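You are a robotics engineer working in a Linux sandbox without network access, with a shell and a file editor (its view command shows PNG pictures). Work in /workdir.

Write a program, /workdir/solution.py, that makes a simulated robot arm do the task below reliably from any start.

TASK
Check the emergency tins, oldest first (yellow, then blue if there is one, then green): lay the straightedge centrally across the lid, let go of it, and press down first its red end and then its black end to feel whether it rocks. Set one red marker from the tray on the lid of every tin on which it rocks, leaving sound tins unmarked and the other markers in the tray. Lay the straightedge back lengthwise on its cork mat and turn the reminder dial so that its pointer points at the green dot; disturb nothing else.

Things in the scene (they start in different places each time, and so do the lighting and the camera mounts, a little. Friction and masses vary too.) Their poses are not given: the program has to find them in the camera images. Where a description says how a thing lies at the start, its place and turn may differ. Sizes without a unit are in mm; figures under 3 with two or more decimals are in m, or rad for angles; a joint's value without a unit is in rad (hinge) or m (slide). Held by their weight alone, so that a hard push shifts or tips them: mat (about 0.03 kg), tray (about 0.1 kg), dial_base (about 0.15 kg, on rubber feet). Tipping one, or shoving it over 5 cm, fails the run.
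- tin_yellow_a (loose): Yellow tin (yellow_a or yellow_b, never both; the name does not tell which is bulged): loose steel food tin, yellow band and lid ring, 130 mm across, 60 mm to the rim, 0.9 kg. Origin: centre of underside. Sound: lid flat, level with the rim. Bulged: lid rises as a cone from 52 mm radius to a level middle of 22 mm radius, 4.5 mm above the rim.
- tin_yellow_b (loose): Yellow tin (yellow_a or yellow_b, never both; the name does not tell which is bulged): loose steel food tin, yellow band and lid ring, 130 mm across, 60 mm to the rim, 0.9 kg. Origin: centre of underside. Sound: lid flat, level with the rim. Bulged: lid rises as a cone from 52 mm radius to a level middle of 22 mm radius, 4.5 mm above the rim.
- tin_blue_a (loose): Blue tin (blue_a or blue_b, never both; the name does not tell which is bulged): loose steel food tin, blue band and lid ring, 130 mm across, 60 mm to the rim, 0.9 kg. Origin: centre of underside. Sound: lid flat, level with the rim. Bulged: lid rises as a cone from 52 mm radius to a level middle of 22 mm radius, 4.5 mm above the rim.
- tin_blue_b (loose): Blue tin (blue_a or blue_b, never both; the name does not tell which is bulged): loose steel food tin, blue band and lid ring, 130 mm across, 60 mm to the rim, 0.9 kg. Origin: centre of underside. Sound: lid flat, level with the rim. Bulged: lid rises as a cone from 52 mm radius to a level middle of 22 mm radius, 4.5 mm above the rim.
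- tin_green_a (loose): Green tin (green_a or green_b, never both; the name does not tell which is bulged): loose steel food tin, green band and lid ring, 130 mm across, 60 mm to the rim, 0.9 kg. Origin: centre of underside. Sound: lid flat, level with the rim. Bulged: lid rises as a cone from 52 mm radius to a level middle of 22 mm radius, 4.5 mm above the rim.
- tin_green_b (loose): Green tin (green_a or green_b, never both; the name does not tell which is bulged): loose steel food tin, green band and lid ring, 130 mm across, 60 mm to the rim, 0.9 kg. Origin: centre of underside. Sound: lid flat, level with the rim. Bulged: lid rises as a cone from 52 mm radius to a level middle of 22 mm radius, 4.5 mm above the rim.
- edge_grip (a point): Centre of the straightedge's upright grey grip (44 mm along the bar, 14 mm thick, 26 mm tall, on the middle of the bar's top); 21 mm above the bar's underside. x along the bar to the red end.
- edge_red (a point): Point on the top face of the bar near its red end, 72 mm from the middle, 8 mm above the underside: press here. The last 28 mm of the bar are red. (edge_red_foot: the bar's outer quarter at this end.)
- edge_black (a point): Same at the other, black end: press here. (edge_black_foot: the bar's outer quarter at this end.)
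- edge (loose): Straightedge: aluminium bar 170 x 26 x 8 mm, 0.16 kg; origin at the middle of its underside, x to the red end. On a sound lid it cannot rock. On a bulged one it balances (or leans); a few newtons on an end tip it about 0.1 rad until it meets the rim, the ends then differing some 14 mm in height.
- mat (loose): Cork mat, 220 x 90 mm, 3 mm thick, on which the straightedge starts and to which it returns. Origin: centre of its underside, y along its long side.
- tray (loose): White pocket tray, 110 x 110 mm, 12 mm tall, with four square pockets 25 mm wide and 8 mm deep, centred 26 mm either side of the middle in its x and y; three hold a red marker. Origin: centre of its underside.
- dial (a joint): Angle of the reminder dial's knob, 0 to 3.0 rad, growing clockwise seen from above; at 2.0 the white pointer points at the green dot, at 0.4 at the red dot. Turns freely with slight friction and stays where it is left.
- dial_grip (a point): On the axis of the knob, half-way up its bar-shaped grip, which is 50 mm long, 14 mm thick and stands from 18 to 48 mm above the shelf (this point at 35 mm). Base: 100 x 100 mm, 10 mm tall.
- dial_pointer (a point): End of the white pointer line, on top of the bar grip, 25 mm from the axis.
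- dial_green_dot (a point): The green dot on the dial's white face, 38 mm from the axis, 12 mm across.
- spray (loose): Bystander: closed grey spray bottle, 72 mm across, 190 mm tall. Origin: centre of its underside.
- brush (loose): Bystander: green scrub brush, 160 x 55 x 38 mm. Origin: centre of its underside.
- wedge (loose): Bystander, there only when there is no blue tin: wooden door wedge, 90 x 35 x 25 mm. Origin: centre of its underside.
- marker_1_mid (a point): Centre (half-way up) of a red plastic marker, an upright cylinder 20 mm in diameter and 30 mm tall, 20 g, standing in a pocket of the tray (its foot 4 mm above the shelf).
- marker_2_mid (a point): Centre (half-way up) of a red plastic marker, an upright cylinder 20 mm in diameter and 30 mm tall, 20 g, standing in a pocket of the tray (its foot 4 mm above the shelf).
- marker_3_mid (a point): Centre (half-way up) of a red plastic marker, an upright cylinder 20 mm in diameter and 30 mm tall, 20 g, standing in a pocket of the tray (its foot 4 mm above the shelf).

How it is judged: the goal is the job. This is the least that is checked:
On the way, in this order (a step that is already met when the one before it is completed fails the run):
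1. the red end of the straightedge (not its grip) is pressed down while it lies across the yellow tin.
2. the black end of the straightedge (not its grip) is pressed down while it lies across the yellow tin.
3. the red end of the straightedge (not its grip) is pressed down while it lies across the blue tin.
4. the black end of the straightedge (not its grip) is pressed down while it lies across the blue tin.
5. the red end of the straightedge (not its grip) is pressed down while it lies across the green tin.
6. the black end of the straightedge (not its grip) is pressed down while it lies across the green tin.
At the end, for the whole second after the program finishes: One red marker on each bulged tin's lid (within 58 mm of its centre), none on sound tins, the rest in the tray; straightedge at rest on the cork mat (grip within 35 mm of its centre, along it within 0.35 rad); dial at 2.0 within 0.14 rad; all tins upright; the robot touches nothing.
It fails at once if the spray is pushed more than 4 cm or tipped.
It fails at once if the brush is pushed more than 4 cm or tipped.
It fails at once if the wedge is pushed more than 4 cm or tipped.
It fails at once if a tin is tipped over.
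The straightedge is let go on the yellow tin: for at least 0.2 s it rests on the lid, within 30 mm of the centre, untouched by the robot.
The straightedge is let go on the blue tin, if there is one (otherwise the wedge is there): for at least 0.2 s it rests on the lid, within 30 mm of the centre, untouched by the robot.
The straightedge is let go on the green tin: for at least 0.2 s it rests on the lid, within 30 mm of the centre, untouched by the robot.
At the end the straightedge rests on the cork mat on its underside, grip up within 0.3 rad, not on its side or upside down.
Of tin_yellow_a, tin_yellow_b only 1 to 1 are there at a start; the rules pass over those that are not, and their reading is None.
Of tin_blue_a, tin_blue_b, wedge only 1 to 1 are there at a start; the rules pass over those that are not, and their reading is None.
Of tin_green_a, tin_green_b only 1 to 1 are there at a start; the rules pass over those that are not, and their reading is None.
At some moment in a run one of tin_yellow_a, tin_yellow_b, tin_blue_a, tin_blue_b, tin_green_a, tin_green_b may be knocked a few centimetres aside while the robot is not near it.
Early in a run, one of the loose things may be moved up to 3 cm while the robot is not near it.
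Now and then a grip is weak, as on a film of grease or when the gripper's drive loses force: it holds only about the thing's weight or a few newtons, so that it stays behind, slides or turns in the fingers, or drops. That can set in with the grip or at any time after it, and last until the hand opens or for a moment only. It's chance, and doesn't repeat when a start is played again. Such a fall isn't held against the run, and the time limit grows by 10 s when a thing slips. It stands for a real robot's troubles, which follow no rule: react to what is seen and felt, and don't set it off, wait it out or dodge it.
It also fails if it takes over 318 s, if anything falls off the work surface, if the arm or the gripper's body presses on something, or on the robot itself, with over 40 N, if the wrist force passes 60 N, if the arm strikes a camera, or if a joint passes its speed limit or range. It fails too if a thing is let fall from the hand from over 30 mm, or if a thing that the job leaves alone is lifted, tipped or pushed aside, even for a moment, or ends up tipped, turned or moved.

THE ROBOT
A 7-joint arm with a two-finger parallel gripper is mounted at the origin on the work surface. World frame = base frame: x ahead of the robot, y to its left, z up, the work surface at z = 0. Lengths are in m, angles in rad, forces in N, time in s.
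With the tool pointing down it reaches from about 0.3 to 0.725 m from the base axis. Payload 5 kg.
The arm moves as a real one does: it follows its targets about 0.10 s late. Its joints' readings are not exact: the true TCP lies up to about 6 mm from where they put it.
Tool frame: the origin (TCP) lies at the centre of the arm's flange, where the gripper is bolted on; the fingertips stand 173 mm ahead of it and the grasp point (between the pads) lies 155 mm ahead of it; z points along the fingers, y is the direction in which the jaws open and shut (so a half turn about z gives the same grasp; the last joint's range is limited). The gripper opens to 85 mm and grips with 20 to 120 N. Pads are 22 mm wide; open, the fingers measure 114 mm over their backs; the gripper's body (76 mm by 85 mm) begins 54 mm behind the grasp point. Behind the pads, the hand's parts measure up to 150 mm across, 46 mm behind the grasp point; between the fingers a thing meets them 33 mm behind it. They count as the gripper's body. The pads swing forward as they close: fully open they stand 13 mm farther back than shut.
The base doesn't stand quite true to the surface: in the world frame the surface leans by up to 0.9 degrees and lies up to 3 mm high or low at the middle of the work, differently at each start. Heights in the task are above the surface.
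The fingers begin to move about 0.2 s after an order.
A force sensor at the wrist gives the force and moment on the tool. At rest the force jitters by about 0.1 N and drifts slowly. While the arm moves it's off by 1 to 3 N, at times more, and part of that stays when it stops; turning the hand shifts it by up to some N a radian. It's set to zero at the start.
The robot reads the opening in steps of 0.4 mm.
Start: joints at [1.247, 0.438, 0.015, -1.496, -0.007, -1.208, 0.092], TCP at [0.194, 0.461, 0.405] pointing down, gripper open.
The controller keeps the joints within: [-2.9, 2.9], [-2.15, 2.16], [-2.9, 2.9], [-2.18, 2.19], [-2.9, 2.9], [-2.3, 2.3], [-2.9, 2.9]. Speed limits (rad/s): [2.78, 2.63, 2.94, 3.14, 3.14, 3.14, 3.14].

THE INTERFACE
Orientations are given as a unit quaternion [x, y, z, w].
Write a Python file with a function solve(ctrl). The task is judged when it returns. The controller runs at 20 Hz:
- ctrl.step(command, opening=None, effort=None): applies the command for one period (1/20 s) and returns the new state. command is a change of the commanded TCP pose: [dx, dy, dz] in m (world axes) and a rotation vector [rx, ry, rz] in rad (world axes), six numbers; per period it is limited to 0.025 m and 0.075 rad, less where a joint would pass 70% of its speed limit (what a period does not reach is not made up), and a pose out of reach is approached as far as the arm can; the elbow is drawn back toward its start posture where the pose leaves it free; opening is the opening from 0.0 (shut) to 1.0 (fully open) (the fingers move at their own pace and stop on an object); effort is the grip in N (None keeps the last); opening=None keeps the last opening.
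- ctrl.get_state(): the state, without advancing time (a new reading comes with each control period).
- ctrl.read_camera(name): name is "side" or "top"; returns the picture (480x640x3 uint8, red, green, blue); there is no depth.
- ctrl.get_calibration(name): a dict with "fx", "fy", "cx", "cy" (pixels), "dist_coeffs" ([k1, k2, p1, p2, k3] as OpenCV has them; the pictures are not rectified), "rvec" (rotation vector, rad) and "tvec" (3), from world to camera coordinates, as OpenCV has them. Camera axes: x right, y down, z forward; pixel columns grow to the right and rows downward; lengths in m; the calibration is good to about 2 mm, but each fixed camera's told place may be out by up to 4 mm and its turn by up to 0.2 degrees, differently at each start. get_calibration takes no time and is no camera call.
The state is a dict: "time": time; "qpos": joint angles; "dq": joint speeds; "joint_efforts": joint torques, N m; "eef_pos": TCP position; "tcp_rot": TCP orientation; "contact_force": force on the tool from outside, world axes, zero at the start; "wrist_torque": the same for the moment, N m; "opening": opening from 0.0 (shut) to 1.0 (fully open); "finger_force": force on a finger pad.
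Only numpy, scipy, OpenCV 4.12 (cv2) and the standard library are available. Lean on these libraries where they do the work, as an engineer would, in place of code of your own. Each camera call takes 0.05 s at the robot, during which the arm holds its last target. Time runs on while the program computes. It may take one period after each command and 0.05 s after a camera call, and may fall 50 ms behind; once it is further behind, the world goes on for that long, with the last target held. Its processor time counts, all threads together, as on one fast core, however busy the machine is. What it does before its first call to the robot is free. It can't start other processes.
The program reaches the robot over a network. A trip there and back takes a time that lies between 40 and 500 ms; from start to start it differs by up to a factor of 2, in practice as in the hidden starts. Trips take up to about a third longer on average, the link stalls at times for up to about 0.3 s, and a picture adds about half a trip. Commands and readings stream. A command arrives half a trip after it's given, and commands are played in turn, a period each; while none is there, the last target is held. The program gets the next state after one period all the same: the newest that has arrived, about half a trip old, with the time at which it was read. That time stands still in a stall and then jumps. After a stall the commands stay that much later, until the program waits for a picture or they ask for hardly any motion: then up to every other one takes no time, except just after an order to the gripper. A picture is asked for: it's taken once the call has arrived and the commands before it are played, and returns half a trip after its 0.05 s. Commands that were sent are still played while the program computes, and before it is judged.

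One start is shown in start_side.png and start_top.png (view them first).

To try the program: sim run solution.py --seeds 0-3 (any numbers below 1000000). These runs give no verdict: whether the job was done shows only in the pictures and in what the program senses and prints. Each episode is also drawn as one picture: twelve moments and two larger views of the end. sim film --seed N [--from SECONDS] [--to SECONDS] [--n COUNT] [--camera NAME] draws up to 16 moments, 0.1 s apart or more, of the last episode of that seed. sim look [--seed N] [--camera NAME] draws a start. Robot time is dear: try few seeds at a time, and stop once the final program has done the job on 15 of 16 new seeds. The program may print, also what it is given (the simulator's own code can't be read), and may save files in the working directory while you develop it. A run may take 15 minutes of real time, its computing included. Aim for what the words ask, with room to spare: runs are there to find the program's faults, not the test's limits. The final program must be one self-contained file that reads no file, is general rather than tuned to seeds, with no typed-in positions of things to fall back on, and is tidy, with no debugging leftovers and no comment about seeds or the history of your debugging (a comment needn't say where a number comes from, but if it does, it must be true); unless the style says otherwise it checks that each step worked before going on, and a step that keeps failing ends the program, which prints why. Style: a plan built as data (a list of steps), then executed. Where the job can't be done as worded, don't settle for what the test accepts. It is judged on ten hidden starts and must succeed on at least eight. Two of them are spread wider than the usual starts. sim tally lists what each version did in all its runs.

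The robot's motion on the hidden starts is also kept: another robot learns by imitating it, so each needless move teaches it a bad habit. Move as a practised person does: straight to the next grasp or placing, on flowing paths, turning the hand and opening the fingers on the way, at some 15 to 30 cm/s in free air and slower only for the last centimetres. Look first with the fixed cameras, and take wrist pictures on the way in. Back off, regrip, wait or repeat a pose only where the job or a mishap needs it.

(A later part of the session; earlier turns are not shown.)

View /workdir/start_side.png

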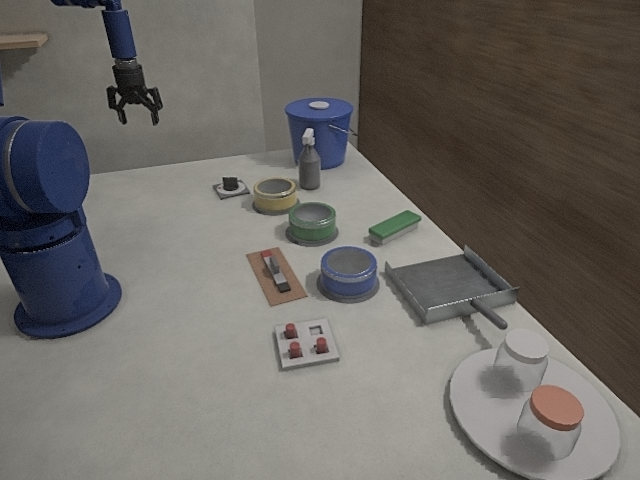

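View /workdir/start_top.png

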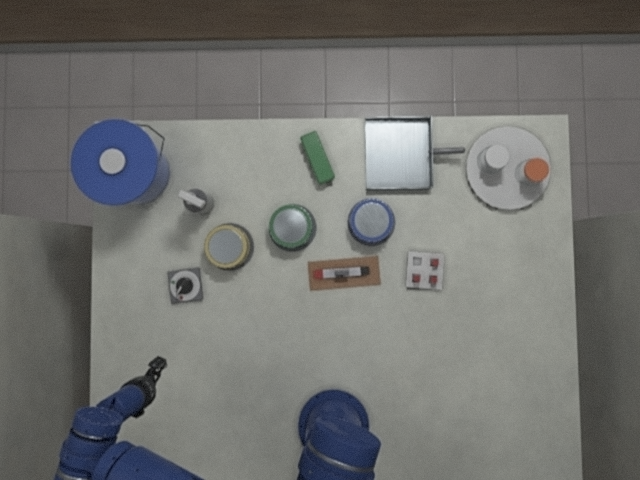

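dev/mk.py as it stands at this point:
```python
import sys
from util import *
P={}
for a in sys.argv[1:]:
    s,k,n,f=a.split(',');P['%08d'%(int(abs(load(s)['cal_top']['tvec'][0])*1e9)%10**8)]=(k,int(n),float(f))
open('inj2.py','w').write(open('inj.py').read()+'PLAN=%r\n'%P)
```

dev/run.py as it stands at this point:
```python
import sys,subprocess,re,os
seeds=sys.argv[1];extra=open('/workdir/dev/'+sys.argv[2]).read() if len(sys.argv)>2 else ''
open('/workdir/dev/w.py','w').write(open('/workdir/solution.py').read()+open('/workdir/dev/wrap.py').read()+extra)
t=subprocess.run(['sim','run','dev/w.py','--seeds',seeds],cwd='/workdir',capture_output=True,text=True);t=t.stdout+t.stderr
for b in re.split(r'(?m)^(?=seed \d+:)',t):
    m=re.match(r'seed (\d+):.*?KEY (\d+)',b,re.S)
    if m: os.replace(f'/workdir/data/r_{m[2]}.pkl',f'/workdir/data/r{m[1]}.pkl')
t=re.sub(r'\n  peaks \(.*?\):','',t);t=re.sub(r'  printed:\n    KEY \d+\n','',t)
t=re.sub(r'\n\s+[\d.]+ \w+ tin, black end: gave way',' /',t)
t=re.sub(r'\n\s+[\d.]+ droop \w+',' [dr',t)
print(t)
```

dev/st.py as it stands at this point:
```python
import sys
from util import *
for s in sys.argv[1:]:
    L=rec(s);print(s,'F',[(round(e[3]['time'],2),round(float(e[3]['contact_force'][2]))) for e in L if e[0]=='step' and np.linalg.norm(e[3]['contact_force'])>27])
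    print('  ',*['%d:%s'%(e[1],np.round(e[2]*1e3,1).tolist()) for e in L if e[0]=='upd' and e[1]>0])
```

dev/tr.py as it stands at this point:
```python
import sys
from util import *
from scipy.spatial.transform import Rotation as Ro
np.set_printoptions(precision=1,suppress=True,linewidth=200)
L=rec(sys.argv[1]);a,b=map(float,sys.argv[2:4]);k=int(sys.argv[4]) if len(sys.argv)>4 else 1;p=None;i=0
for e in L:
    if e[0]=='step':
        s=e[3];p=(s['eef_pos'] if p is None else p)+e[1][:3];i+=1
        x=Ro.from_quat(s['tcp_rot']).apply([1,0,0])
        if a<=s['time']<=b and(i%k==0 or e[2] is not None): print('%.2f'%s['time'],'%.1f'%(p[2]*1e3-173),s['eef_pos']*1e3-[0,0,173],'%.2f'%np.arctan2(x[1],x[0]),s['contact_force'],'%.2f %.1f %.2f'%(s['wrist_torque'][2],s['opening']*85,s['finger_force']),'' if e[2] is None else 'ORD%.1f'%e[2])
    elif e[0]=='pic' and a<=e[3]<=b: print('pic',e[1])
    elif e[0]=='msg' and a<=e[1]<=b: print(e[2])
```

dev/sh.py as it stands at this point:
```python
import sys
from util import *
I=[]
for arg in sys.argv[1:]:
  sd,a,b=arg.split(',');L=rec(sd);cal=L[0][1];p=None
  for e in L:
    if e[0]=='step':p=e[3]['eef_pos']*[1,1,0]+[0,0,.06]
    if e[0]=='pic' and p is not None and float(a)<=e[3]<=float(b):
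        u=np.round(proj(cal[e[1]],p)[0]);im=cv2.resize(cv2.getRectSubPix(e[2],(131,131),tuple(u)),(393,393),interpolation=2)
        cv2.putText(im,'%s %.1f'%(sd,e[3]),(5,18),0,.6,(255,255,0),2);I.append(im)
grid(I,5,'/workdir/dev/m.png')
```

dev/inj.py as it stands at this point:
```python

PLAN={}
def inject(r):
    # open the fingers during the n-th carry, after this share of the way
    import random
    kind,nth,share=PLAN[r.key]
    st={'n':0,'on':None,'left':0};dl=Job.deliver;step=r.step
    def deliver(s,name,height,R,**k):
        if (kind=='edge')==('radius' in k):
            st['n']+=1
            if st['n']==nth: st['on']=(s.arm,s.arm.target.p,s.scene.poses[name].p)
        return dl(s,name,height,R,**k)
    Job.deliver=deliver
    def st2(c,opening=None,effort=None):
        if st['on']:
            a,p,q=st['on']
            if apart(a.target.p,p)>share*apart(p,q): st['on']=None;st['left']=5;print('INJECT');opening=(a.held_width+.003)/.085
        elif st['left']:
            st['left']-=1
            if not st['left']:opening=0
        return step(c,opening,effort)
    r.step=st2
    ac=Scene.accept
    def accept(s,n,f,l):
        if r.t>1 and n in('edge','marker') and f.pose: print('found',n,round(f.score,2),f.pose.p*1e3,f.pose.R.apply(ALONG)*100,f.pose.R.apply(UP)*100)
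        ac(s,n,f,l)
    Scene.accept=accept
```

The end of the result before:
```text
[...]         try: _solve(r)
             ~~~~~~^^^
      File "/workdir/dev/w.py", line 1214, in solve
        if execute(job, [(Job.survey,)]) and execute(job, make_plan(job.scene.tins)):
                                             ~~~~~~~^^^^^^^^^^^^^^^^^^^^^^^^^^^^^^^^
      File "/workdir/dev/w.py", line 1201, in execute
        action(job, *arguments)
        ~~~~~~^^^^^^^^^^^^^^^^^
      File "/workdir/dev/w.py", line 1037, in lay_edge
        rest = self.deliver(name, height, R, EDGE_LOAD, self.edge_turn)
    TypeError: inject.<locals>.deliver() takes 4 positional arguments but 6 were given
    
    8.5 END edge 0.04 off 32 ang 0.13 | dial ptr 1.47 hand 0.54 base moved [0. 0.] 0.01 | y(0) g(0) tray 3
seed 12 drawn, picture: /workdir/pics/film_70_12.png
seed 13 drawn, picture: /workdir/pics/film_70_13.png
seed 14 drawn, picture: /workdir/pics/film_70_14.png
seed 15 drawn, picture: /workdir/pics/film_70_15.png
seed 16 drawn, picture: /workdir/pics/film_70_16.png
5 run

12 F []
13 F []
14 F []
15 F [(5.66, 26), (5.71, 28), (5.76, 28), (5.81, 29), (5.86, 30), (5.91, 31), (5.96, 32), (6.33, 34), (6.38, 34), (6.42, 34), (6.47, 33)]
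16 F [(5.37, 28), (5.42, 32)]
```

```bash
cd /workdir/dev; wc -l ../solution.py; grep -E "^\s*(def|class) " ../solution.py | sort | uniq -d; sed -i "s/height,R,\*\*k):/height,R,*k):/; s/height,R,\*\*k)/height,R,*k)/; s/('radius' in k)/(len(k)==2)/" inj.py; python3 mk.py 12,marker,1,.4 13,edge,2,.5 14,edge,2,.72 15,marker,1,.3 16,edge,1,.55; python3 run.py 12-14 inj2.py;python3 st.py 12 13 14| grep F
```

```text
1215 ../solution.py
    def __init__(self, ctrl):
    def survey(self):
seed 12: stopped at 52.40 s: the force at the wrist passed 60 N (52.4 s, 0.63 s of it while the program computed) {'wrist_N': 80.19, 'joint_speed': 0.39} [dr 0.4 0.52
    11.2 yellow tin, red end: gave way 0.0 mm / 0.0 mm [dr 2.2 0.4
    22.0 blue tin, red end: gave way 3.8 mm / 5.1 mm
    26.2 yellow: moved by 69 mm [dr -0.9 0.49
    34.5 green tin, red end: gave way 4.4 mm / 3.9 mm [dr 4.0 0.58
    47.5 INJECT
    48.0 mark_if_bulged blue: the grip went weak
    48.1 mark_if_bulged blue: it slipped out of the fingers
    50.3 found marker 0.91 [ 534.1 -338.4   11.5] [   0.   -0. -100.] [ 26.7 -96.4   0. ]
seed 13: ran (66.49 s, 1.98 s of it while the program computed) {'wrist_N': 18.93, 'joint_speed': 0.33} [dr 0.9 0.48
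    12.2 yellow tin, red end: gave way 4.8 mm / 3.7 mm
    18.0 INJECT
    18.5 lay_edge green: the grip went weak
    18.6 lay_edge green: it slipped out of the fingers
    20.7 found edge 0.46 [605.  -17.6   2.3] [-48.7  87.3   0. ] [  0.   0. 100.] [dr 4.0 0.61
    35.1 green tin, red end: gave way 3.8 mm / 4.1 mm [dr -3.6 0.31 [dr 0.9 0.77
    56.5 yellow: moved by 76 mm [dr -0.4 0.88
    60.8 Traceback (most recent call last):
      File "/workdir/dev/w.py", line 1251, in solve
        try: _solve(r)
             ~~~~~~^^^
      File "/workdir/dev/w.py", line 1214, in solve
        if execute(job, [(Job.survey,)]) and execute(job, make_plan(job.scene.tins)):
                                             ~~~~~~~^^^^^^^^^^^^^^^^^^^^^^^^^^^^^^^^
      File "/workdir/dev/w.py", line 1201, in execute
        action(job, *arguments)
        ~~~~~~^^^^^^^^^^^^^^^^^
      File "/workdir/dev/w.py", line 1156, in set_dial
        legs = self.way_to(hold, R, 0.035, OPEN_GAP) + [
               ~~~~~~~~~~~^^^^^^^^^^^^^^^^^^^^^^^^^^
      File "/workdir/dev/w.py", line 855, in way_to
        lift = load.lift if start.p[2] < 0.12 else 0.0
               ^^^^^^^^^
    AttributeError: 'float' object has no attribute 'lift'
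    
    64.7 END edge 0.78 off 4 ang 0.01 | dial ptr 1.56 hand -0.33 base moved [0.4 0. ] 0.00 | y(77)[-13.8 -28.6] g(1)[-0.4 -4. ] tray 1
seed 14: ran (54.93 s, 2.08 s of it while the program computed) {'wrist_N': 30.24, 'joint_speed': 0.39} [dr 2.2 0.63
    11.9 yellow tin, red end: gave way 3.8 mm / 4.4 mm
    18.3 INJECT
    18.8 lay_edge green: the grip went weak
    19.0 lay_edge green: it slipped out of the fingers
    21.1 found edge 0.55 [ 583.6 -174.8    1. ] [-70.5  70.9   0. ] [  0.   0. 100.] [dr 1.3 0.61
    34.7 green tin, red end: gave way 0.0 mm / 0.0 mm [dr -3.6 0.57 [dr 1.8 0.9
    49.9 Traceback (most recent call last):
      File "/workdir/dev/w.py", line 1251, in solve
        try: _solve(r)
             ~~~~~~^^^
      File "/workdir/dev/w.py", line 1214, in solve
        if execute(job, [(Job.survey,)]) and execute(job, make_plan(job.scene.tins)):
                                             ~~~~~~~^^^^^^^^^^^^^^^^^^^^^^^^^^^^^^^^
      File "/workdir/dev/w.py", line 1201, in execute
        action(job, *arguments)
        ~~~~~~^^^^^^^^^^^^^^^^^
      File "/workdir/dev/w.py", line 1156, in set_dial
        legs = self.way_to(hold, R, 0.035, OPEN_GAP) + [
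               ~~~~~~~~~~~^^^^^^^^^^^^^^^^^^^^^^^^^^
      File "/workdir/dev/w.py", line 855, in way_to
        lift = load.lift if start.p[2] < 0.12 else 0.0
               ^^^^^^^^^
    AttributeError: 'float' object has no attribute 'lift'
    
    53.3 END edge 0.82 off 2 ang 0.00 | dial ptr 1.11 hand 0.83 base moved [0. 0.] -0.01 | y(0)[-0.3  4.3] g(39) tray 2
seed 12 drawn, picture: /workdir/pics/film_73_12.png
seed 13 drawn, picture: /workdir/pics/film_73_13.png
seed 14 drawn, picture: /workdir/pics/film_73_14.png
3 run

12 F []
13 F []
14 F [(34.81, 27), (34.86, 28), (34.91, 28), (34.96, 29), (35.01, 29)]
```

```bash
cd /workdir/dev; sed -i 's/0.035, OPEN_GAP) + \[/0.035, gap=OPEN_GAP) + [/' ../solution.py; python3 tr.py 12 51.8 53|tr -s ' '; python3 sh.py 13,56,57 13,61,66; cd ..; sim film --seed 12 --from 50.3 --to 52.4 --n 2; sed -n 380,470p solution.py
```

View /workdir/pics/film_73_12.png

```text
51.84 112.1 [ 458.9 -294.7 125. ] 1.82 [ 0.1 -0.8 -1.4] 0.00 37.9 0.00 
51.89 107.6 [ 469.9 -302.2 120.6] 1.83 [ 1.1 -1. 0.6] 0.01 37.9 0.00 
51.94 103.0 [ 480.9 -309.7 116.3] 1.83 [-1.2 -1.5 -1.3] 0.02 37.9 0.00 
51.99 98.0 [ 491.9 -317.1 111.9] 1.83 [-0.9 0. -0.2] 0.00 37.9 0.00 
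52.04 92.4 [ 502.7 -324.4 107.3] 1.84 [-1.2 0.8 0.6] -0.01 37.9 0.00 
52.09 86.2 [ 512.8 -331.1 102.3] 1.84 [-0.6 1.4 1.5] -0.01 37.9 0.00 
52.14 79.5 [ 521.4 -336.7 96.6] 1.84 [ 1.5 -1.2 -0.6] 0.00 37.9 0.00 
52.19 72.6 [ 527.7 -340.7 89.9] 1.84 [ 0.6 -1.4 0.7] -0.00 37.9 0.00 
52.24 65.6 [ 530.8 -342.8 82.7] 1.84 [ 1.1 -1.3 1.1] 0.02 37.9 0.00 
52.29 58.8 [ 530.8 -343.1 75.5] 1.84 [-1. 1.3 -0.6] -0.00 37.9 0.00 
52.34 52.7 [ 531.6 -343.7 70. ] 1.84 [-0.4 -0.1 -0.5] -0.01 37.9 0.00 
picture: /workdir/pics/part_2_12.png
    in_tray = [f for f in fits if sum(0.04 < apart(f.pose.p, g.pose.p) < 0.085 for g in fits) >= 2]
    return sorted(in_tray, key=lambda f: -f.score)[:3]


def find_dial(top):
    faces = sorted((fit([top], DIAL_FACE, level_pose(p, 0), 0.008, rounds=2)
                    for p in top.rings("light", 0.011, 0.028, 0.046, 8)), key=lambda f: -f.score)
    rough = best(fit([top], DIAL, face.pose, 0, np.pi, rounds=1) for face in faces[:2])
    return fit([top], DIAL, rough.pose, 0.004, 0.1)


def find_pointer(views, dial):
    mid_travel = Pose(dial.p, turn(0.5) * dial.R)
    return fit(views, KNOB, mid_travel, 0, 1.5)


def find_spray(views):
    tiles = box(np.arange(0.45, 0.9, 0.16), np.arange(-0.48, 0.5, 0.16), (0,))
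    offsets = lattice(0.08, 0.006)
    scores = np.array([sum(view.contrast(SPRAY, level_pose(p, 0), offsets) for view in views) for p in tiles])
    return best(fit(views, SPRAY, level_pose(tiles[i] + offsets[scores[i].argmax()], 0), 0.012, rounds=2)
                for i in np.argsort(-scores.max(axis=1))[:4])


# ---------------------------------------------------------------- moving

PERIOD = 0.05
TRAVEL, LIFT, APPROACH, SETTLE = 0.28, 0.20, 0.14, 0.04      # m/s
SET_DOWN_CREEP, PRESS_CREEP = 0.008, 0.011                   # m/s
TURN_RATE = 1.2                                              # rad/s
MAX_LEAD = 0.28           # s by which the target may run ahead of the hand while feeling for contact
REST_FORCE, FIRM_FORCE, PRESS_FORCE, BUMP_FORCE = 1.5, 3.0, 7.0, 14.0      # N at the wrist
GRIP_FORCE, WEAK_GRIP = 20.0, 12.0                                         # N on a pad
WRIST_RANGE = 2.5         # of the hand's yaw, either side of the arm's plane
EASY_REACH = 0.69         # farther out the arm follows its height poorly
FLIP = Rotation.from_rotvec(np.pi * ALONG)

Leg = namedtuple("Leg", "p speed R gap", defaults=(None, None))    # the gap is ordered as the leg begins
Obstacle = namedtuple("Obstacle", "p radius top")


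class Arm:
    """Moves the hand frame: origin between the fingertips, z up along the hand, y across the jaws."""

    def __init__(self, ctrl):
        self.ctrl = ctrl
        self.state = ctrl.get_state()
        self.target = self.pose
        self.fresh = True          # False while the link stalls
        self.held_width = None     # of the thing in the fingers
        self.taken_at = None       # the hand's target when it gripped
        self.taken_high = 0.0      # how far above that target it really was
        self.slipped = False       # whether this grip has been weak, so that the thing may hang lower
        self.pad_touches = []      # heights at which the pads have felt something since they last rose clear

    @property
    def pose(self):
        R = Rotation.from_quat(self.state["tcp_rot"]) * FLIP
        return Pose(self.state["eef_pos"] - R.apply(FINGER_LENGTH * UP), R)

    @property
    def gap(self):
        return self.state["opening"] * FULL_GAP

    @property
    def upward_force(self):
        return self.state["contact_force"][2]

    @property
    def pad_force(self):
        return self.state["finger_force"]

    def step(self, pose=None, gap=None):
        old, new = self.target, pose or self.target
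        shift = new.p - old.p + FINGER_LENGTH * (new.R.apply(UP) - old.R.apply(UP))
        state = self.ctrl.step(np.append(shift, (new.R * old.R.inv()).as_rotvec()),
                               opening=None if gap is None else gap / FULL_GAP,
                               effort=None if gap is None else GRIP_FORCE)
        self.fresh = state["time"] > self.state["time"]
        self.state, self.target = state, new
        if self.pad_force > 0.03:
            self.pad_touches.append(self.pose.p[2])
        elif self.pad_touches and self.pose.p[2] > self.pad_touches[-1] + 0.001:
            self.pad_touches.clear()
        if self.held_width:
            self.watch_grip()

    def watch_grip(self):
        if self.gap < self.held_width - 0.007:
            self.held_width = None
            raise Mishap("it slipped out of the fingers")
```

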